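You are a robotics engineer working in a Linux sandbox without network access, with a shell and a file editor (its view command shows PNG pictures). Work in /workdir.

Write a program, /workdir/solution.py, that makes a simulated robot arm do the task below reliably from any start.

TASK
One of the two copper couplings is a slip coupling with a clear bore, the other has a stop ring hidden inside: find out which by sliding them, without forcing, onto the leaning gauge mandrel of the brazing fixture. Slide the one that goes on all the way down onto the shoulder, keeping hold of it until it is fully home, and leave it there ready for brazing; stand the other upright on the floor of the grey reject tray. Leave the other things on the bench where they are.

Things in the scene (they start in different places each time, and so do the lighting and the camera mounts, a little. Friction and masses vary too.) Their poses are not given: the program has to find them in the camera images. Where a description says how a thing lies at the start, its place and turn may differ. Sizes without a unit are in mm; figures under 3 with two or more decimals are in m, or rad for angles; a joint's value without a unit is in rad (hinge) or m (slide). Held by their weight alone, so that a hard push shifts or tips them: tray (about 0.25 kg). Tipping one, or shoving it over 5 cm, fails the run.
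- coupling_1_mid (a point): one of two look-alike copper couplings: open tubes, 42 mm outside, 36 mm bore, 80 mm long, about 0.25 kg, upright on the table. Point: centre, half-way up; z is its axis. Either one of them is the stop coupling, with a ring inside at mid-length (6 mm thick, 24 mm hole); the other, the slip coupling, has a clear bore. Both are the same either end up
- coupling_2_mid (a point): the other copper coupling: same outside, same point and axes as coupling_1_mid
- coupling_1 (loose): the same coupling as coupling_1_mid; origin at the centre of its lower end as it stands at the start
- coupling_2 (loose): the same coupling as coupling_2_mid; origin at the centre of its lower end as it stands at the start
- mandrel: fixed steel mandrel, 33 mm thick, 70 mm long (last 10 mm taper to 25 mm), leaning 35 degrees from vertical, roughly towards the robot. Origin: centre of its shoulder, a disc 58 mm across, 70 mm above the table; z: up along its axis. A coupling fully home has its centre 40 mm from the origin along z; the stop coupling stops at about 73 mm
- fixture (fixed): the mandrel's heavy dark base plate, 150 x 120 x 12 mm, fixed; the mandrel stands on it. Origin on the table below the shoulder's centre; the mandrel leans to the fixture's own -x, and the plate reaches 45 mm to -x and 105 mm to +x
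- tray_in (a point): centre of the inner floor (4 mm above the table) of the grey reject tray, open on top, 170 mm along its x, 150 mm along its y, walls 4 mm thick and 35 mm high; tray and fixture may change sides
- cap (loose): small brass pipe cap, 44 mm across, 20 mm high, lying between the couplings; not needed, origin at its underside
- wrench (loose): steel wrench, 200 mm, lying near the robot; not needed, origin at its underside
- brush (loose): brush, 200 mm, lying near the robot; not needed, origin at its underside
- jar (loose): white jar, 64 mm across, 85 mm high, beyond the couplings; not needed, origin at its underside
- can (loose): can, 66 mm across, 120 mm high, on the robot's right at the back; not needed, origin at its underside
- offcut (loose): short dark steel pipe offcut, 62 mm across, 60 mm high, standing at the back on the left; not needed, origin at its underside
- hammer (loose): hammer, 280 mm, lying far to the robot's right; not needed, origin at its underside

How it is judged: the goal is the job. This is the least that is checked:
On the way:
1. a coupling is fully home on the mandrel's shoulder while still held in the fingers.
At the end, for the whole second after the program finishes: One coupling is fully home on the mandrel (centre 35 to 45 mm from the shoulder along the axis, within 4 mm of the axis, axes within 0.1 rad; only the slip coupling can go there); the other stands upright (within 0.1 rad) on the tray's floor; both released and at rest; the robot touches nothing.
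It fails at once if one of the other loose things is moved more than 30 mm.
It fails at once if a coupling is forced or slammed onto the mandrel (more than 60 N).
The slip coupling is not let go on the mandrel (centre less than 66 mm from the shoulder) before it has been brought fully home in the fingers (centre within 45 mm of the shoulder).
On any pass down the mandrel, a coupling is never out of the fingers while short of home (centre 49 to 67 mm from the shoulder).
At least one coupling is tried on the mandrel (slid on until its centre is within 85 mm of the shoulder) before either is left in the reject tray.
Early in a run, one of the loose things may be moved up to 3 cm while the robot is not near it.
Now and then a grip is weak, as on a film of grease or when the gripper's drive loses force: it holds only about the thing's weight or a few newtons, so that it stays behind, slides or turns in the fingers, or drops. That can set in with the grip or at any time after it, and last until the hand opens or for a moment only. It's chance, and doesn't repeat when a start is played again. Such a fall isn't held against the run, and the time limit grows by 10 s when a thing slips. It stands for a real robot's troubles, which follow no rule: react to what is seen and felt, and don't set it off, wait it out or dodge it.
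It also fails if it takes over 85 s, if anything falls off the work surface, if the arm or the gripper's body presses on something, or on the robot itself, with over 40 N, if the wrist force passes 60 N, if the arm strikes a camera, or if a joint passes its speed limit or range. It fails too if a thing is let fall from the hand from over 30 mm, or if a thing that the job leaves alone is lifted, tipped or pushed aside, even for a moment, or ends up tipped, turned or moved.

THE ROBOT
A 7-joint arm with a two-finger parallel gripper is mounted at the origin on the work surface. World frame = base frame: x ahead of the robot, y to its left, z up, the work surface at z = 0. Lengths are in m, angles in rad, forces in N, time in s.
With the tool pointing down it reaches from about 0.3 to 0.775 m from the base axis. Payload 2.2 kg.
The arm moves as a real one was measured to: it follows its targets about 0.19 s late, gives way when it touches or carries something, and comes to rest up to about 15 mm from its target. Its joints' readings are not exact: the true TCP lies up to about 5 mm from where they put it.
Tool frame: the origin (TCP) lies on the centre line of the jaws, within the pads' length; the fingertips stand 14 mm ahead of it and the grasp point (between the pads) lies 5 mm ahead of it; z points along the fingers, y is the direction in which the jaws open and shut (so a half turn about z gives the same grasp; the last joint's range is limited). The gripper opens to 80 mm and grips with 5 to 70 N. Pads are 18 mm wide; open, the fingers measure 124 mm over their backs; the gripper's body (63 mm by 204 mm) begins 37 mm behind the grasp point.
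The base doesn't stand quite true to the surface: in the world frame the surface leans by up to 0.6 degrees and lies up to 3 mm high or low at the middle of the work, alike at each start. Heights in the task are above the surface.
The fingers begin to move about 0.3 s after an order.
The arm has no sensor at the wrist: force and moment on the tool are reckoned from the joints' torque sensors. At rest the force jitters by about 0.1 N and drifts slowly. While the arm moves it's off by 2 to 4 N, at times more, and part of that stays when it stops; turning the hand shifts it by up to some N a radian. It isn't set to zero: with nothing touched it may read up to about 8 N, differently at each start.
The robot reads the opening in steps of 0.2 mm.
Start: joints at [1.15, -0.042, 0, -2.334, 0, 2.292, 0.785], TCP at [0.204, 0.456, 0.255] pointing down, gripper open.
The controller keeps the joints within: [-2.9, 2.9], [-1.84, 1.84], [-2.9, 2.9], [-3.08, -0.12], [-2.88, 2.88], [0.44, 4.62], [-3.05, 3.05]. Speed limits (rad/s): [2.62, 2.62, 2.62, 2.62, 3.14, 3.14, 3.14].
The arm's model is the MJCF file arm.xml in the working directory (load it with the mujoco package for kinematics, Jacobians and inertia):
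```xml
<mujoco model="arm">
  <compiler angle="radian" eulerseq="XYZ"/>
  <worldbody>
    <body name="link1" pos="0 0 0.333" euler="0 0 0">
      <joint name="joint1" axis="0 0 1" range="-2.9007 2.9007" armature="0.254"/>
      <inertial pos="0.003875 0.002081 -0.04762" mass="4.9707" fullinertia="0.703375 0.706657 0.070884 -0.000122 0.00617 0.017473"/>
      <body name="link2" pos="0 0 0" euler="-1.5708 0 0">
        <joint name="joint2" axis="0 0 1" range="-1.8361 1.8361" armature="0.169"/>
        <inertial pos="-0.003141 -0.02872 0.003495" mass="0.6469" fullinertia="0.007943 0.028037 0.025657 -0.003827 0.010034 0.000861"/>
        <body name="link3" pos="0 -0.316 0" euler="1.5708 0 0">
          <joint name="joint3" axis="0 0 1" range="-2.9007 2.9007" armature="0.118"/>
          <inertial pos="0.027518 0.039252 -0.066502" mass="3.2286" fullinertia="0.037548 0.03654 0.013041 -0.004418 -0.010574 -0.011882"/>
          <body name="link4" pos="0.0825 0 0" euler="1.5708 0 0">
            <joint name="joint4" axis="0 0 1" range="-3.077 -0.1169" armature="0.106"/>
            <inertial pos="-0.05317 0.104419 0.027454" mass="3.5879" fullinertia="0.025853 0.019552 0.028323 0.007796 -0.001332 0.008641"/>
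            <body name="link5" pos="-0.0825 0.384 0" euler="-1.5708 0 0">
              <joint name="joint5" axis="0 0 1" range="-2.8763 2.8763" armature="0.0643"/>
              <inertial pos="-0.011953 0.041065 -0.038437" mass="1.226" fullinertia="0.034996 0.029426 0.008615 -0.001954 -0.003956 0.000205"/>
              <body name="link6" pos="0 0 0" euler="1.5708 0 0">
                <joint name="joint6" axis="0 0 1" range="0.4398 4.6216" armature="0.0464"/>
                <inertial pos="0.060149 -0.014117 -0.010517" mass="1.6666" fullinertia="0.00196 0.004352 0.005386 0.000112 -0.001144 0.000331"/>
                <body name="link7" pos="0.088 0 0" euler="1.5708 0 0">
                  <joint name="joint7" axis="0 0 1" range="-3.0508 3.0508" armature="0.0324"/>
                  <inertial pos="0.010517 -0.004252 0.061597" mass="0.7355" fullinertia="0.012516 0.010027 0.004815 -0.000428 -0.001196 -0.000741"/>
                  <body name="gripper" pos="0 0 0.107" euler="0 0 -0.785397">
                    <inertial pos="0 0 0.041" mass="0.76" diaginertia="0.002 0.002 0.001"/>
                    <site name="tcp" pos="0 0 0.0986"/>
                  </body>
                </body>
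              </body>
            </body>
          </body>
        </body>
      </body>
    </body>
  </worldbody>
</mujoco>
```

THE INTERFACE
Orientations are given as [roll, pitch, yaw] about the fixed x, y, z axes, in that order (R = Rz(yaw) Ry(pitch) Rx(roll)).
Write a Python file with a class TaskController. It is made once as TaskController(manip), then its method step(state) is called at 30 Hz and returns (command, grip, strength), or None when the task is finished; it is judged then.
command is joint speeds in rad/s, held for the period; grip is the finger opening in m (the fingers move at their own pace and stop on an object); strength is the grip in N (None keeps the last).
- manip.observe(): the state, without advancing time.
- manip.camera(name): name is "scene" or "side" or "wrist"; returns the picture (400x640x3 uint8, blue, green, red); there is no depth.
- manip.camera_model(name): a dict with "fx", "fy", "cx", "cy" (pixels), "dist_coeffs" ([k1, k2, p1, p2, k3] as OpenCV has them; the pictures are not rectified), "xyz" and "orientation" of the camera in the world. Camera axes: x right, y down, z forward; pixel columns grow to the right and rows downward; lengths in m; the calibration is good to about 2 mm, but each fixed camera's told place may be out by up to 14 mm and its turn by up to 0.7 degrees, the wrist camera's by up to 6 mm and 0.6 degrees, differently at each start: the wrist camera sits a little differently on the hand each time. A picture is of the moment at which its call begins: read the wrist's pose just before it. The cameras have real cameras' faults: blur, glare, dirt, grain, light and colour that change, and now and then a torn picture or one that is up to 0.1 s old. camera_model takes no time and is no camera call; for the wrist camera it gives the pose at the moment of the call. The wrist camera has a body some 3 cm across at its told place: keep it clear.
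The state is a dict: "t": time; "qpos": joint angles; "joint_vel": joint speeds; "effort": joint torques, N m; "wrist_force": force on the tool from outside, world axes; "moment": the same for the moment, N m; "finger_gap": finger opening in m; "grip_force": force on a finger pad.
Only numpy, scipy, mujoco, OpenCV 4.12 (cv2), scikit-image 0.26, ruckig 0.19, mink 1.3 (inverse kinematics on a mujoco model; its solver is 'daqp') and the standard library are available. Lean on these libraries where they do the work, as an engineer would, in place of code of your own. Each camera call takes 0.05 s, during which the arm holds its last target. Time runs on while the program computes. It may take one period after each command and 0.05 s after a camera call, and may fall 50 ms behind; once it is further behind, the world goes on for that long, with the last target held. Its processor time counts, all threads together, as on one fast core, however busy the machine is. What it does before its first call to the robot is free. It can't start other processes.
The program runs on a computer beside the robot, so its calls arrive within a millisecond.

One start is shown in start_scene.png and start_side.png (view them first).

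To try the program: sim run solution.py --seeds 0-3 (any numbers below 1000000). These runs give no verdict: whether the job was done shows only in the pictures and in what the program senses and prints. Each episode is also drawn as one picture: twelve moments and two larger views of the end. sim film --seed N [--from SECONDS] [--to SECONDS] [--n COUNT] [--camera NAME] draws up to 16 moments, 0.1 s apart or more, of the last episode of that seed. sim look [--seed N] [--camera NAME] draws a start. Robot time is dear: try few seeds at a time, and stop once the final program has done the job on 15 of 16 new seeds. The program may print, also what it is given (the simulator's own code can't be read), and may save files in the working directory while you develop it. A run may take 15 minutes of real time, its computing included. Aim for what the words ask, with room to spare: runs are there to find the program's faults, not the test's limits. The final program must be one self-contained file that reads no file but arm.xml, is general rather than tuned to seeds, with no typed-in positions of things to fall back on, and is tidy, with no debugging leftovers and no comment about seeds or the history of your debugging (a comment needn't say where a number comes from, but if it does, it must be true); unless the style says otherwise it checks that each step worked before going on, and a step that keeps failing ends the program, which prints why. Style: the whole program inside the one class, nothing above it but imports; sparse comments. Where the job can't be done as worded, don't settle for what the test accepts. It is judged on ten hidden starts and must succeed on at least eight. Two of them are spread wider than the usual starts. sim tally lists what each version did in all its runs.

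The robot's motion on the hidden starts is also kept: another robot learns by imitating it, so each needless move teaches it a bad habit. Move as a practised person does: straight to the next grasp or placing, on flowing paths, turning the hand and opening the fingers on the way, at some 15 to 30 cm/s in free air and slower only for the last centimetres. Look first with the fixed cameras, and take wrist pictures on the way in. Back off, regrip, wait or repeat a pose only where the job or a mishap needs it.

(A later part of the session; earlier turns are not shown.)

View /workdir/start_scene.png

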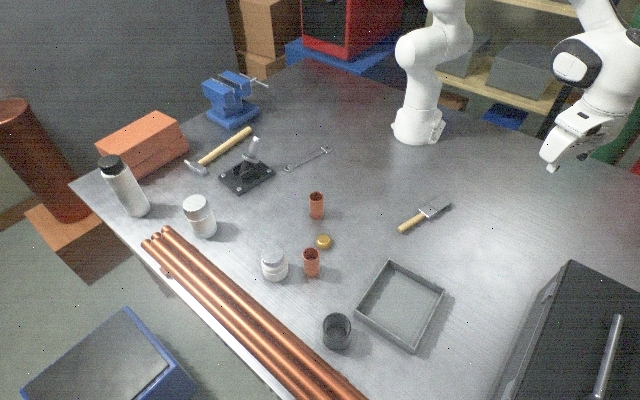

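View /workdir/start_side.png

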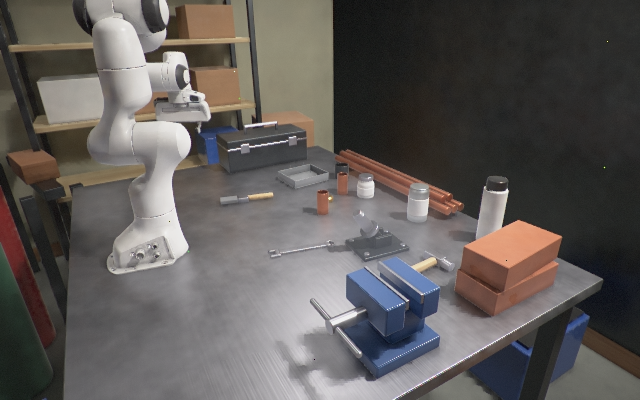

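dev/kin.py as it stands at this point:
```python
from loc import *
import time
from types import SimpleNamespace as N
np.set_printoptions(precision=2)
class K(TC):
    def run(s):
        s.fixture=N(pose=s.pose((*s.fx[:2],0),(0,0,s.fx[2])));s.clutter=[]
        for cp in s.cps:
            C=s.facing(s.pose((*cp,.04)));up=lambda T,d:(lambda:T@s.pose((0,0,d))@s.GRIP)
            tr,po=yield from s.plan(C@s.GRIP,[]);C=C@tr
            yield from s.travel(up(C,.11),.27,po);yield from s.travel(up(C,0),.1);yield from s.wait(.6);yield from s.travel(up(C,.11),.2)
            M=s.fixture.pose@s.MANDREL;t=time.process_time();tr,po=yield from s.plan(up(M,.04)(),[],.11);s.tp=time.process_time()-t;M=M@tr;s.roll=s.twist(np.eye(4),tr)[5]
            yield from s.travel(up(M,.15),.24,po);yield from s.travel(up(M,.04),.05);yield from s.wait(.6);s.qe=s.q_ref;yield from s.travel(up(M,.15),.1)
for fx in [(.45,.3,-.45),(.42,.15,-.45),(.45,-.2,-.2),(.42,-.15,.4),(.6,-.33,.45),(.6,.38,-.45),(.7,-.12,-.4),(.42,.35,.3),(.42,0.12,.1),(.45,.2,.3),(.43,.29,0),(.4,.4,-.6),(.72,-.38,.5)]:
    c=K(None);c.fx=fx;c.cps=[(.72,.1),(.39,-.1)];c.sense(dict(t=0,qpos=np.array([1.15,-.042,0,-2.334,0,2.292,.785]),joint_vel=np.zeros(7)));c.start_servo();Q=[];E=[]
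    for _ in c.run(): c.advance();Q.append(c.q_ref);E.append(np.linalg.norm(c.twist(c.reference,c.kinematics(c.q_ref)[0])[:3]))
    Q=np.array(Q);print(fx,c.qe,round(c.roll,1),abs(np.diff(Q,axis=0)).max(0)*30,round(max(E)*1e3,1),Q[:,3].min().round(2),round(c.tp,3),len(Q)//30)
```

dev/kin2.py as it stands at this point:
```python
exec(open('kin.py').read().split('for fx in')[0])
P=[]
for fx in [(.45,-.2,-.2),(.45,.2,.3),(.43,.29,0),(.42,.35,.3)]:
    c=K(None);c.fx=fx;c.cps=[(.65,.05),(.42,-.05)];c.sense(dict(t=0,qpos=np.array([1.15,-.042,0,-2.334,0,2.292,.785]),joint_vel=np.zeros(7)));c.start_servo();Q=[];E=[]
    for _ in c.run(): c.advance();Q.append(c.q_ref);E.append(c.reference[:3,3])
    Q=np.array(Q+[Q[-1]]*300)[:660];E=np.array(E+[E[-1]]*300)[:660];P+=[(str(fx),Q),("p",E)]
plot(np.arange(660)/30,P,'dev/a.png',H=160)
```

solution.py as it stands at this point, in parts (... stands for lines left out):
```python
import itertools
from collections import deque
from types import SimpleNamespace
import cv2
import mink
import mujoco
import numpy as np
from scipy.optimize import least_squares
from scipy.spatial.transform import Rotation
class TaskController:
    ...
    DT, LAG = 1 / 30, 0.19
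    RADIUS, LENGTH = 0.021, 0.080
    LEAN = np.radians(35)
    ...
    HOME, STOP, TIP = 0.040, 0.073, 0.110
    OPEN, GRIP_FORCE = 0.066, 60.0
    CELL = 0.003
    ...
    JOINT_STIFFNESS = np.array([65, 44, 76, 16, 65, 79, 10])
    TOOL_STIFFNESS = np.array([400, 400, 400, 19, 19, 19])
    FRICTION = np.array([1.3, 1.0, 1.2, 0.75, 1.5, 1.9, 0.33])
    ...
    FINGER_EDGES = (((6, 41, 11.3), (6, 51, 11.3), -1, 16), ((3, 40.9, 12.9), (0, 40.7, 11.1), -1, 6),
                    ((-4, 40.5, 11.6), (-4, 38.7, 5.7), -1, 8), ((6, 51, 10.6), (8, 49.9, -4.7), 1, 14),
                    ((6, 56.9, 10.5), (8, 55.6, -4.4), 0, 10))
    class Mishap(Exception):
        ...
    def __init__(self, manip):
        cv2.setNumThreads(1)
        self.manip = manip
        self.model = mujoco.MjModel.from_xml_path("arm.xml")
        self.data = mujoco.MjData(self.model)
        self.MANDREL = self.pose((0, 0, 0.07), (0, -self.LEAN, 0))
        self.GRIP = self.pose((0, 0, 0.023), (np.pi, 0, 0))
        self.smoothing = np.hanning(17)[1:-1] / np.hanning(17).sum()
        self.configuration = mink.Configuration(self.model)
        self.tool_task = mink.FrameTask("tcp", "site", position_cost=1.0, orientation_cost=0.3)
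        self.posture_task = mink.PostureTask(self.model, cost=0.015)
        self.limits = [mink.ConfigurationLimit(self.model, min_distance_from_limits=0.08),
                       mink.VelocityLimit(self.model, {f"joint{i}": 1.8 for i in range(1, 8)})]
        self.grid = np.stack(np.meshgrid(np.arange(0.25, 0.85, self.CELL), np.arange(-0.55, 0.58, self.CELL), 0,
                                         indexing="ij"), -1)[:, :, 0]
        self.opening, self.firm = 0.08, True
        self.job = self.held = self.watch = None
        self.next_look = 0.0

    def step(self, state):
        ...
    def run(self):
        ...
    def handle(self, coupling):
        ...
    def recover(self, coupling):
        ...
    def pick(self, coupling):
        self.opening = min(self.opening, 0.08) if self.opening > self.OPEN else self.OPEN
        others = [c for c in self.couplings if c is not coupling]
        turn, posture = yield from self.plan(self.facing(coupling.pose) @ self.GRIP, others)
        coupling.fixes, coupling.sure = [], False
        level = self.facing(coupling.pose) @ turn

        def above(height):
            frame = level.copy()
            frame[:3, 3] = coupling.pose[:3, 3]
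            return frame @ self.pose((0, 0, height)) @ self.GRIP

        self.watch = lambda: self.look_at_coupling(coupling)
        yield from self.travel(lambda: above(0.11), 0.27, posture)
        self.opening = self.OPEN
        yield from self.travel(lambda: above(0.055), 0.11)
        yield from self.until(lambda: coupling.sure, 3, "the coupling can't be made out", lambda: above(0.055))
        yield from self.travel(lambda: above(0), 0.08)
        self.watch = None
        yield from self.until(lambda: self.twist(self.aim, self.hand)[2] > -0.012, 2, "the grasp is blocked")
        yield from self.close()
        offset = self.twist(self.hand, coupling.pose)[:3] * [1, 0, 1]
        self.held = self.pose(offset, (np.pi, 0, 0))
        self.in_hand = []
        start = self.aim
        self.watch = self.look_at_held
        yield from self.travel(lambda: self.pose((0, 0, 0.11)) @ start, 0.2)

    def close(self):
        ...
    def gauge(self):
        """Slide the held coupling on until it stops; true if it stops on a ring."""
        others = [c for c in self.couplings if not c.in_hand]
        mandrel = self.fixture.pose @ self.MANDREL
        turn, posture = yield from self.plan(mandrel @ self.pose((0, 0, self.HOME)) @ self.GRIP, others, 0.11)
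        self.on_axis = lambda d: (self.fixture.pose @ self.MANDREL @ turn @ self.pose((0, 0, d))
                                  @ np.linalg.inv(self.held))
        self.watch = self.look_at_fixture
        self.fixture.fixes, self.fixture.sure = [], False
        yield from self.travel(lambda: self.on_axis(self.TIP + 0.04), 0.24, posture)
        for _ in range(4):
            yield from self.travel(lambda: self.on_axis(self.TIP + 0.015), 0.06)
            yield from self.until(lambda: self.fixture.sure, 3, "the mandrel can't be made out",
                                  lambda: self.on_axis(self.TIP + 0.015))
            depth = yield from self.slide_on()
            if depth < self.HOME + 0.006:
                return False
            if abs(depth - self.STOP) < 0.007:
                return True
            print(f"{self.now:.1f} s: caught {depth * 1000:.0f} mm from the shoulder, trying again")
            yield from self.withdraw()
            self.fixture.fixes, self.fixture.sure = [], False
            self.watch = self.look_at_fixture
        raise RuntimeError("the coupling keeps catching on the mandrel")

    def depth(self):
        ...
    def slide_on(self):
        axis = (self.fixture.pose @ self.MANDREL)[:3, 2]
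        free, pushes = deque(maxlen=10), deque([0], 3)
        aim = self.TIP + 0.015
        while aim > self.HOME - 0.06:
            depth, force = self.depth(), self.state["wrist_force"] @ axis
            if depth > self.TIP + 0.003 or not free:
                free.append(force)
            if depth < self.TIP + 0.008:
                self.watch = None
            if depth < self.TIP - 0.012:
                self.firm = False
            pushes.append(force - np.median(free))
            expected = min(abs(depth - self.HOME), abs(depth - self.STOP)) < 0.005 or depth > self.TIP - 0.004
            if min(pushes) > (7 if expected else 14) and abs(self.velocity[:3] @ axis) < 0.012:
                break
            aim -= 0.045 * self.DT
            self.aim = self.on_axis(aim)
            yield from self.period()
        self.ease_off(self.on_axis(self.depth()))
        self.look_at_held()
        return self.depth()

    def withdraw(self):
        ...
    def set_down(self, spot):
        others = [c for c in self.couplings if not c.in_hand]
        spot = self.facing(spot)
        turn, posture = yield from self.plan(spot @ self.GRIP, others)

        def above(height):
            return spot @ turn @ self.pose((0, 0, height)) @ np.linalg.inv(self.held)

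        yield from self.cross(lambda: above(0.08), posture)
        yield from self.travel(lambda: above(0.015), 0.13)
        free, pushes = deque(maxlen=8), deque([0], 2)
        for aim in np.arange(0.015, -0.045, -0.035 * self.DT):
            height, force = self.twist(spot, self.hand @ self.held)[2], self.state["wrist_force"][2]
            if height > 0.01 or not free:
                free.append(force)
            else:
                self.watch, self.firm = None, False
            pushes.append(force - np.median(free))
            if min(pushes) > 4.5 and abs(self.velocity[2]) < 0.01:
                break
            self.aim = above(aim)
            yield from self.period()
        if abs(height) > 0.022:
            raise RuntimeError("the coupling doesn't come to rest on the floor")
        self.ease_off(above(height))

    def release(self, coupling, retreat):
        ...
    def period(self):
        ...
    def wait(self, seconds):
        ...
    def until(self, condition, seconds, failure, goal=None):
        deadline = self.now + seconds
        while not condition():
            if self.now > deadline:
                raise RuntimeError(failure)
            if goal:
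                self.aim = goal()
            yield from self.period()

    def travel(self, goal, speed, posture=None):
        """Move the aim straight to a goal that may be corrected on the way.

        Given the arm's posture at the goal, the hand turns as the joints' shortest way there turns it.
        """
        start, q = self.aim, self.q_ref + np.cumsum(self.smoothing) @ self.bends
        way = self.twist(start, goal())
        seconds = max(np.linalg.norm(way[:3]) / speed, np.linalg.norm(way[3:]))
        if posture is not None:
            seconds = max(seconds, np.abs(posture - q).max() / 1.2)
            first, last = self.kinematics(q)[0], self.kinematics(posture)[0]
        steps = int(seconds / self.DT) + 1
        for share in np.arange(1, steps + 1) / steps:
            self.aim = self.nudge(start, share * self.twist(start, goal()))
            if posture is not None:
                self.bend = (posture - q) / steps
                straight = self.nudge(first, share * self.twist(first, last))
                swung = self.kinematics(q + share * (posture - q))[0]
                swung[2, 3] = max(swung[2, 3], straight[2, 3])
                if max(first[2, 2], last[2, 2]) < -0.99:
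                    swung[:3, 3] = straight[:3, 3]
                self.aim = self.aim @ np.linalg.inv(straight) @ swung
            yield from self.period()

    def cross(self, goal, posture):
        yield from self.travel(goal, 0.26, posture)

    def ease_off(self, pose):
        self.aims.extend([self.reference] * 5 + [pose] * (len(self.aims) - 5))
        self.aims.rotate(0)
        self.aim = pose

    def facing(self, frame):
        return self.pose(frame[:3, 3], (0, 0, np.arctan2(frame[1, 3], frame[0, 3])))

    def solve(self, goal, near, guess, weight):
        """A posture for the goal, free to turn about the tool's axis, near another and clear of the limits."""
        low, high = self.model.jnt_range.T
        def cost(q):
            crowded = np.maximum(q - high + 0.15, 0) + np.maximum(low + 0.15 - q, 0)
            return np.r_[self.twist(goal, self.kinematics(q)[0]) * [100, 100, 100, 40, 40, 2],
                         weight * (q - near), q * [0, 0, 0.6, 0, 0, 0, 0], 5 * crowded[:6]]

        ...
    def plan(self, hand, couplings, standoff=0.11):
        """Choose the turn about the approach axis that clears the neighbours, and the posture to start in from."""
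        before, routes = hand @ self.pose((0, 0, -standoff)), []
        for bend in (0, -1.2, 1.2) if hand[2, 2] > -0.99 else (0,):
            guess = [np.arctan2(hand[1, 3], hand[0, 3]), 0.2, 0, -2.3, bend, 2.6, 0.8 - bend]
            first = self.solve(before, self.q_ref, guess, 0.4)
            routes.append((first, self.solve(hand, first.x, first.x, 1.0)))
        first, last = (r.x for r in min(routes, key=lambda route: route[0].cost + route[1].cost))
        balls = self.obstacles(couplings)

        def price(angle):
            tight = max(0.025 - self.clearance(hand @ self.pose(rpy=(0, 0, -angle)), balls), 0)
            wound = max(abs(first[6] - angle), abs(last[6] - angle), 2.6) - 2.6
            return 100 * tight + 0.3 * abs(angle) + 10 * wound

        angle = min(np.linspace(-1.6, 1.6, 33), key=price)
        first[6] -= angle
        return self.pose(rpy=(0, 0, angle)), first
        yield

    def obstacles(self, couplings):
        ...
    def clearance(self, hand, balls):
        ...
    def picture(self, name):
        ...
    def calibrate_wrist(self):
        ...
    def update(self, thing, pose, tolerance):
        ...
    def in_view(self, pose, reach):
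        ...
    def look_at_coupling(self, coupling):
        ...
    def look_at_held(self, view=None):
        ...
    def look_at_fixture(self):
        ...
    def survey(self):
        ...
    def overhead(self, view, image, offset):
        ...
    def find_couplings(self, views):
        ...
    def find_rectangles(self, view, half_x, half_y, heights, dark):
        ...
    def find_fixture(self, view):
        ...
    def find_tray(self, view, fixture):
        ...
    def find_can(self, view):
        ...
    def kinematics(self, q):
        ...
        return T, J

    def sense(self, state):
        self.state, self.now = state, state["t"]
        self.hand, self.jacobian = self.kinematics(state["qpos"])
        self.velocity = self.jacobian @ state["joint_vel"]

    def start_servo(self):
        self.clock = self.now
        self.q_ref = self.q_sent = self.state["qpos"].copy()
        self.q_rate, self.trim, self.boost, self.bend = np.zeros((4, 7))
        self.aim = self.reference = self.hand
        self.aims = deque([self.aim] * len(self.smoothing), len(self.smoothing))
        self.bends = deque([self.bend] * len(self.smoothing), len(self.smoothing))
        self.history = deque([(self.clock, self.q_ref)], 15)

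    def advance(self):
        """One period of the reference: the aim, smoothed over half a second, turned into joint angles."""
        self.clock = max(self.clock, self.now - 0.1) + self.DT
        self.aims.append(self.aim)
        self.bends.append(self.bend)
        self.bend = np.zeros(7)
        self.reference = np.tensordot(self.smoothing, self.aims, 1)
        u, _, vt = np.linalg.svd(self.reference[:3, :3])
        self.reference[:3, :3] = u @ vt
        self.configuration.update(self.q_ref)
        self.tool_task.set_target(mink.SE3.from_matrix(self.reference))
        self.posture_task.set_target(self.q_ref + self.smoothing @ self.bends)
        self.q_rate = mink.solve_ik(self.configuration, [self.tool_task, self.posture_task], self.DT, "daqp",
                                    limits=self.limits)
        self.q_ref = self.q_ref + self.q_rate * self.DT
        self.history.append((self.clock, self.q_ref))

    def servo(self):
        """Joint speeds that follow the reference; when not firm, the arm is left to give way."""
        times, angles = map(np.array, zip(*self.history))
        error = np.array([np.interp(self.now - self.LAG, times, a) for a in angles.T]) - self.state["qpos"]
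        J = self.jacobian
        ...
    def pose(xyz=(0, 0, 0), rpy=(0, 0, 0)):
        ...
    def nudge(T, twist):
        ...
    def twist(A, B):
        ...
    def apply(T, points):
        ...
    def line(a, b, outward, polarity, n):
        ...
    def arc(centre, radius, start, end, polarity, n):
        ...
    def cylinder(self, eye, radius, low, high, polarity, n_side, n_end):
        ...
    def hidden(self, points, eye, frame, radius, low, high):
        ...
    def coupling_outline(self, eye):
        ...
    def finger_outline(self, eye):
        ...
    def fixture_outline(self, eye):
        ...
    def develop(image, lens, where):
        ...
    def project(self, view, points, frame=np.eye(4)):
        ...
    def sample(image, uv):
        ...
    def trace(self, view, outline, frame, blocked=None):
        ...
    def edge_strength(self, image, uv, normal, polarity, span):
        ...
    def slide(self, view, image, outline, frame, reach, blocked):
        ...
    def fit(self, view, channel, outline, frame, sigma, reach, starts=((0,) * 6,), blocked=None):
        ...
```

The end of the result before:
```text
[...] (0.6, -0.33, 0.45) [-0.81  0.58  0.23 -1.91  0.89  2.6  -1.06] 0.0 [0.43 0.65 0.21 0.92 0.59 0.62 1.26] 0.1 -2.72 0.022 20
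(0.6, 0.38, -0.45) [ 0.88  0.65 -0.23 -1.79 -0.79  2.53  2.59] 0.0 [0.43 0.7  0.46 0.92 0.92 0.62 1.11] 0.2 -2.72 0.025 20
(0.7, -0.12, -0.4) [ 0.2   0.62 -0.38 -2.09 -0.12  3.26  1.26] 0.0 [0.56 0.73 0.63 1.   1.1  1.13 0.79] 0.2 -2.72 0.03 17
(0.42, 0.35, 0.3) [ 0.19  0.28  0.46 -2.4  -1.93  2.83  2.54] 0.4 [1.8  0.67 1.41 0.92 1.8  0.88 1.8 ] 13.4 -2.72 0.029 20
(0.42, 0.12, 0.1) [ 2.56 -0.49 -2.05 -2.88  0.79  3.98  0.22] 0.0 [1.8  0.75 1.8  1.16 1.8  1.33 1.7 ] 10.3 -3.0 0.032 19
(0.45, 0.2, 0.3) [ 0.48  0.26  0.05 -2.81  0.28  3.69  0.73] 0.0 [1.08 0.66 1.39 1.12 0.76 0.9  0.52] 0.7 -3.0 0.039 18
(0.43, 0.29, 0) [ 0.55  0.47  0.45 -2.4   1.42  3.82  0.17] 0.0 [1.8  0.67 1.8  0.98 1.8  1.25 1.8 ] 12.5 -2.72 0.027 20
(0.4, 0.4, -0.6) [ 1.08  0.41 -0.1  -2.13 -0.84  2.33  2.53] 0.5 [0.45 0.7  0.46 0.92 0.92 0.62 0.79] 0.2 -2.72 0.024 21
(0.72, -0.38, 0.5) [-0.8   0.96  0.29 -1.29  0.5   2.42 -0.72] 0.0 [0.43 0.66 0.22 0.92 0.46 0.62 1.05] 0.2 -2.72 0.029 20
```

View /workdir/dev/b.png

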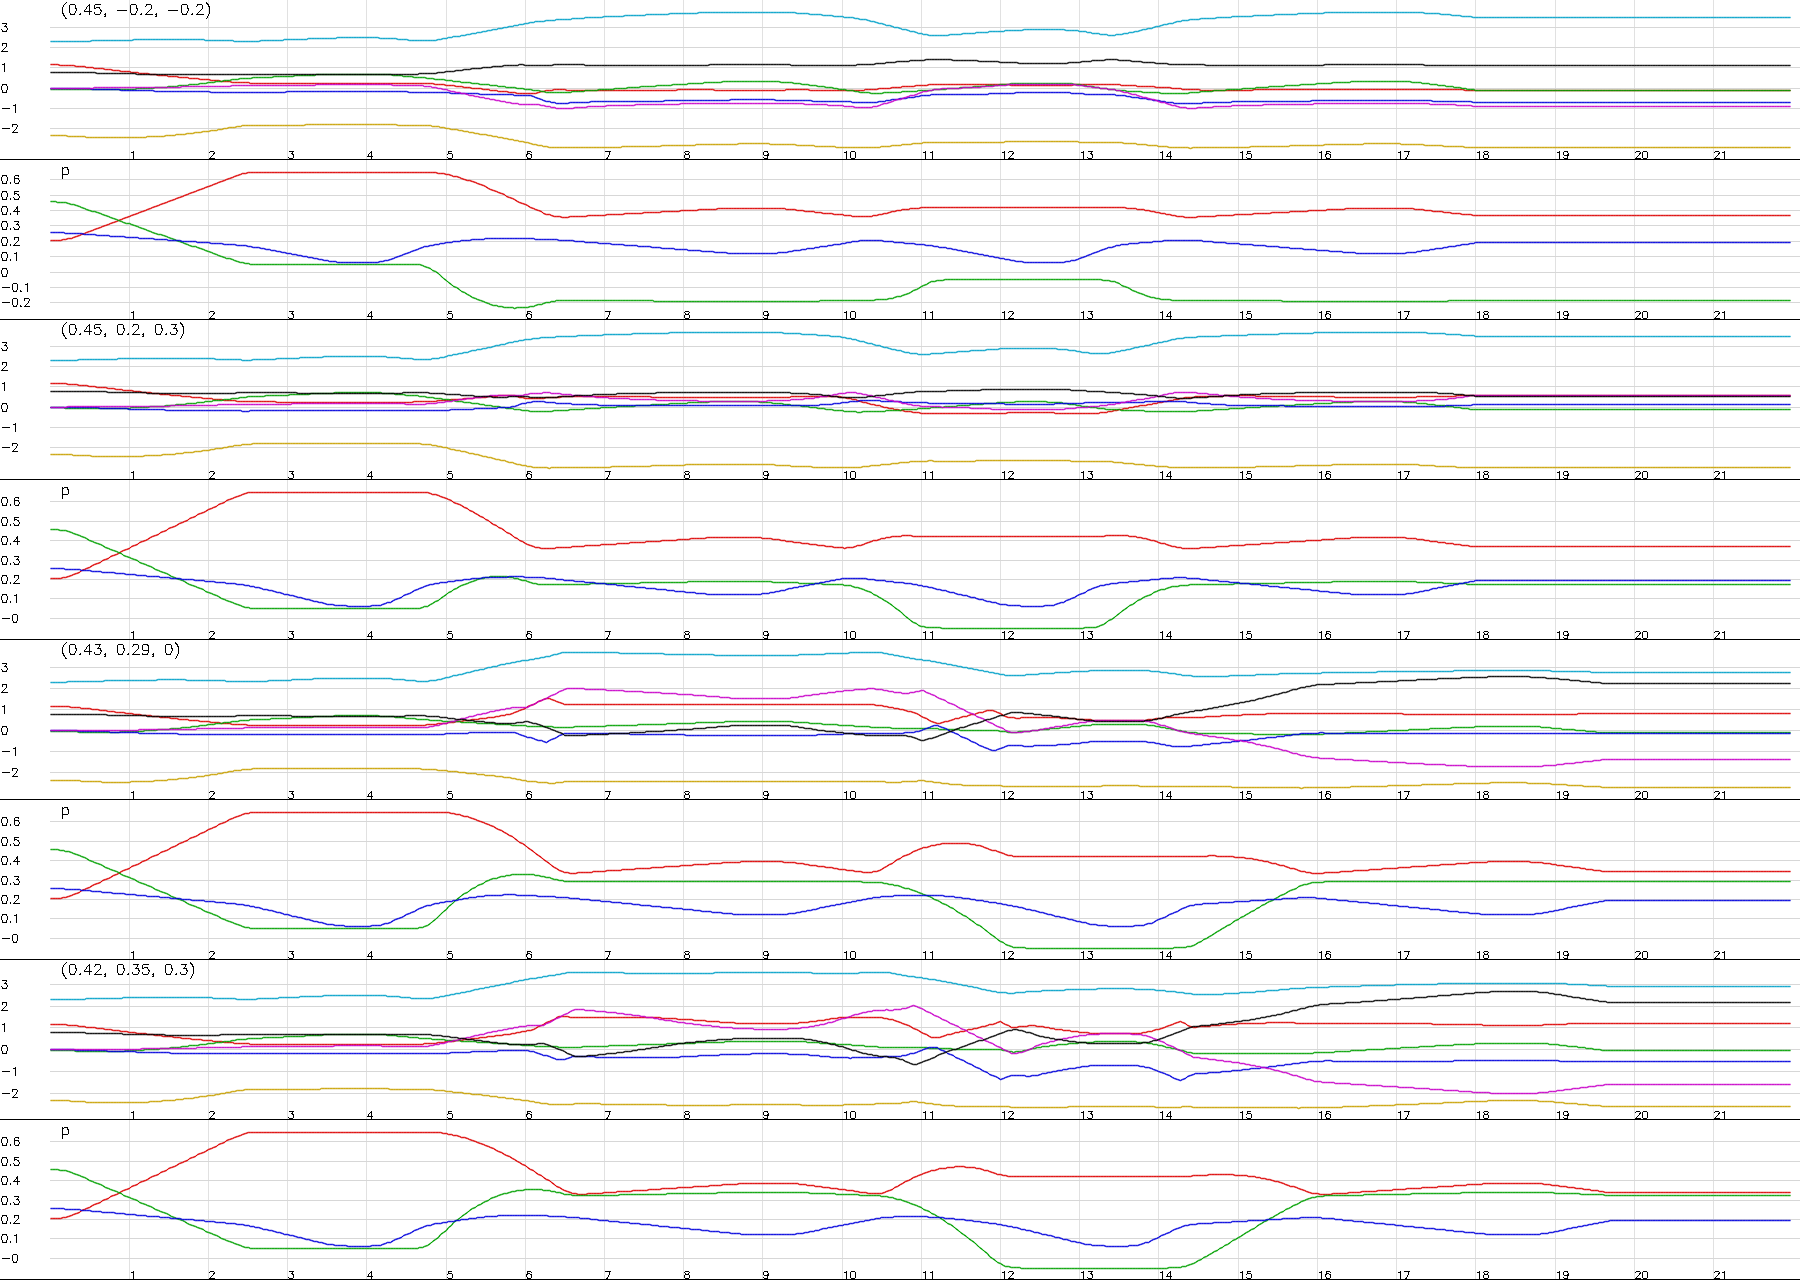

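```bash
cd /workdir; python - <<'E'
t=open('solution.py').read()
def sub(a,b,new):
    global t
    i=t.index(a);j=t.index(b,i);t=t[:i]+new+t[j:]
sub("    def start_servo","    def servo",'''    def start_servo(self):
        self.clock, self.aim = self.now, self.hand
        self.q_aim = self.q_ref = self.q_sent = self.state["qpos"].copy()
        self.q_rate, self.trim, self.boost = np.zeros((3, 7))
        self.aims = deque([self.q_aim] * len(self.smoothing), len(self.smoothing))
        self.history = deque([(self.clock, self.q_ref)], 15)

    def reach(self, pose, q, damping):
        """One damped step of inverse kinematics from q."""
        self.configuration.update(np.clip(q, *(self.model.jnt_range + [0.07, -0.07]).T))
        self.tool_task.set_target(mink.SE3.from_matrix(pose))
        rate = mink.solve_ik(self.configuration, [self.tool_task], 1.0, "daqp", damping, limits=self.limits)
        return self.configuration.q + rate

    def aim_at(self, pose):
        self.aim, self.q_aim = pose, self.reach(pose, self.q_aim, 4e-4)

    def advance(self):
        """One period of the reference: the joint angles aimed at, smoothed over half a second."""
        self.clock = max(self.clock, self.now - 0.1) + self.DT
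        self.aims.append(self.q_aim)
        self.q_rate = np.clip((self.smoothing @ self.aims - self.q_ref) / self.DT, -1.8, 1.8)
        self.q_ref = self.q_ref + self.q_rate * self.DT
        self.history.append((self.clock, self.q_ref))

''')
sub("        self.posture_task =","        self.grid",'''        self.limits = [mink.ConfigurationLimit(self.model, min_distance_from_limits=0.06)]
''')
sub("    def travel(","    def facing",'''    def travel(self, goal, speed):
        """Move straight to a goal that may be corrected on the way."""
        start = self.aim
        way = self.twist(start, goal())
        steps = int(max(np.linalg.norm(way[:3]) / speed, np.linalg.norm(way[3:])) / self.DT) + 1
        for share in np.arange(1, steps + 1) / steps:
            self.aim_at(self.nudge(start, share * self.twist(start, goal())))
            yield from self.period()

    def cross(self, goal, posture):
        """Cross the bench to a planned posture: straight if the hand stays upright, else on the joints' own arc."""
        start, q = self.aim, self.q_aim
        first, last = self.kinematics(q)[0], self.kinematics(posture)[0]
        way = self.twist(first, last)
        upright = max(first[2, 2], last[2, 2]) < -0.99
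        steps = int(max(np.linalg.norm(way[:3]) / 0.26, np.abs(posture - q).max() / 1.2) / self.DT) + 1
        for share in np.arange(1, steps + 1) / steps:
            between, straight = q + share * (posture - q), self.nudge(first, share * way)
            swung = self.kinematics(between)[0]
            swung[2, 3] = max(swung[2, 3], straight[2, 3])
            if upright:
                swung[:3, 3] = straight[:3, 3]
            self.aim = self.nudge(start, share * self.twist(start, goal())) @ np.linalg.inv(straight) @ swung
            self.q_aim = self.reach(self.aim, self.reach(self.aim, between, 3e-3), 3e-3)
            yield from self.period()

    def ease_off(self, pose):
        """Drop the rest of a push and come back to the given pose."""
        for _ in range(3):
            self.aim_at(pose)
        self.aims.extend(np.linspace(self.q_ref, self.q_aim, len(self.aims)))

''')
t=t.replace("self.travel(lambda: above(0.11), 0.27, posture)","self.cross(lambda: above(0.11), posture)").replace("self.travel(lambda: self.on_axis(self.TIP + 0.04), 0.24, posture)","self.cross(lambda: self.on_axis(self.TIP + 0.04), posture)")
t=t.replace("self.aim = goal()","self.aim_at(goal())").replace("self.aim = self.on_axis(aim)","self.aim_at(self.on_axis(aim))").replace("self.aim = above(aim)","self.aim_at(above(aim))")
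t=t.replace("self.solve(before, self.q_ref,","self.solve(before, self.q_aim,").replace("q * [0, 0, 0.6, 0, 0, 0, 0]","q * [0, 0, 0.6, 0, 0.2, 0, 0]").replace("self.plan(spot @ self.GRIP, others)","self.plan(spot @ self.GRIP, others, 0.08)")
open('solution.py','w').write(t)
E
cd dev; sed -i 's/s.travel(up(C,.11),.27,po)/s.cross(up(C,.11),po)/;s/s.travel(up(M,.15),.24,po)/s.cross(up(M,.15),po)/;s/E.append(np.linalg.norm(c.twist(c.reference,c.kinematics(c.q_ref)\[0\])\[:3\]))/E.append(np.linalg.norm(c.twist(c.aim,c.kinematics(c.q_aim)[0])*[1,1,1,.1,.1,.1]))/' kin.py; sed -i 's/c.reference\[/c.kinematics(c.q_ref)[0][/' kin2.py;  OMP_NUM_THREADS=1 python kin.py;OMP_NUM_THREADS=1 python kin2.py; mv a.png b.png
```

View /workdir/dev/b.png

```text
(0.45, 0.3, -0.45) [ 0.73  0.28 -0.01 -2.34 -1.19  2.54  2.6 ] 0.4 [0.43 0.68 0.33 0.9  0.7  0.62 1.01] 0.4 -2.72 0.021 20
(0.42, 0.15, -0.45) [-0.11  0.07  0.55 -2.67 -1.59  2.65  2.54] 0.6 [0.58 0.64 0.45 0.9  1.2  1.06 1.06] 0.4 -2.86 0.025 19
(0.45, -0.2, -0.2) [-0.33  0.17 -0.02 -2.47  2.44  3.   -1.78] 0.0 [0.43 0.65 0.39 0.9  1.2  0.73 1.23] 1.2 -2.9 0.039 20
(0.42, -0.15, 0.4) [-0.78  0.36 -0.08 -2.56 -1.57  3.74  1.18] 0.0 [0.43 0.64 0.21 0.9  1.2  0.75 1.2 ] 0.4 -2.89 0.024 20
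(0.6, -0.33, 0.45) [-0.81  0.58  0.23 -1.91  0.89  2.6  -1.06] 0.0 [0.43 0.65 0.2  0.9  0.57 0.61 1.19] 0.4 -2.72 0.023 20
(0.6, 0.38, -0.45) [ 0.88  0.65 -0.23 -1.78 -0.79  2.53  2.59] 0.0 [0.45 0.69 0.41 0.9  0.86 0.62 1.17] 0.4 -2.72 0.025 20
(0.7, -0.12, -0.4) [ 0.2   0.62 -0.38 -2.09 -0.14  3.26  1.28] 0.0 [0.7  0.68 0.68 1.08 0.74 1.23 0.56] 1.0 -2.72 0.033 17
(0.42, 0.35, 0.3) [ 0.39  0.27  0.25 -2.39 -1.93  2.88  2.57] 0.4 [0.68 0.64 0.21 0.9  1.09 0.84 0.79] 0.4 -2.72 0.028 20
(0.42, 0.12, 0.1) [ 2.62 -0.43 -2.1  -2.89  0.75  3.94  0.29] 0.0 [1.7  0.72 1.8  1.03 1.2  1.03 1.11] 3.5 -3.02 0.036 19
(0.45, 0.2, 0.3) [ 0.56  0.26 -0.03 -2.81  0.24  3.68  0.77] 0.0 [0.78 0.65 0.63 1.06 1.07 0.88 0.8 ] 0.8 -2.98 0.037 18
(0.43, 0.29, 0) [ 0.3   0.21  0.31 -2.48 -1.74  2.75  2.52] 0.5 [0.66 0.64 0.25 0.9  1.18 0.96 0.85] 0.4 -2.72 0.024 19
(0.4, 0.4, -0.6) [ 1.07  0.41 -0.09 -2.13 -0.84  2.33  2.53] 0.5 [0.45 0.69 0.41 0.9  0.85 0.62 0.83] 0.4 -2.72 0.022 21
(0.72, -0.38, 0.5) [-0.81  0.96  0.3  -1.29  0.49  2.42 -0.72] 0.0 [0.47 0.66 0.21 0.9  0.46 0.61 0.99] 0.4 -2.72 0.031 20
```

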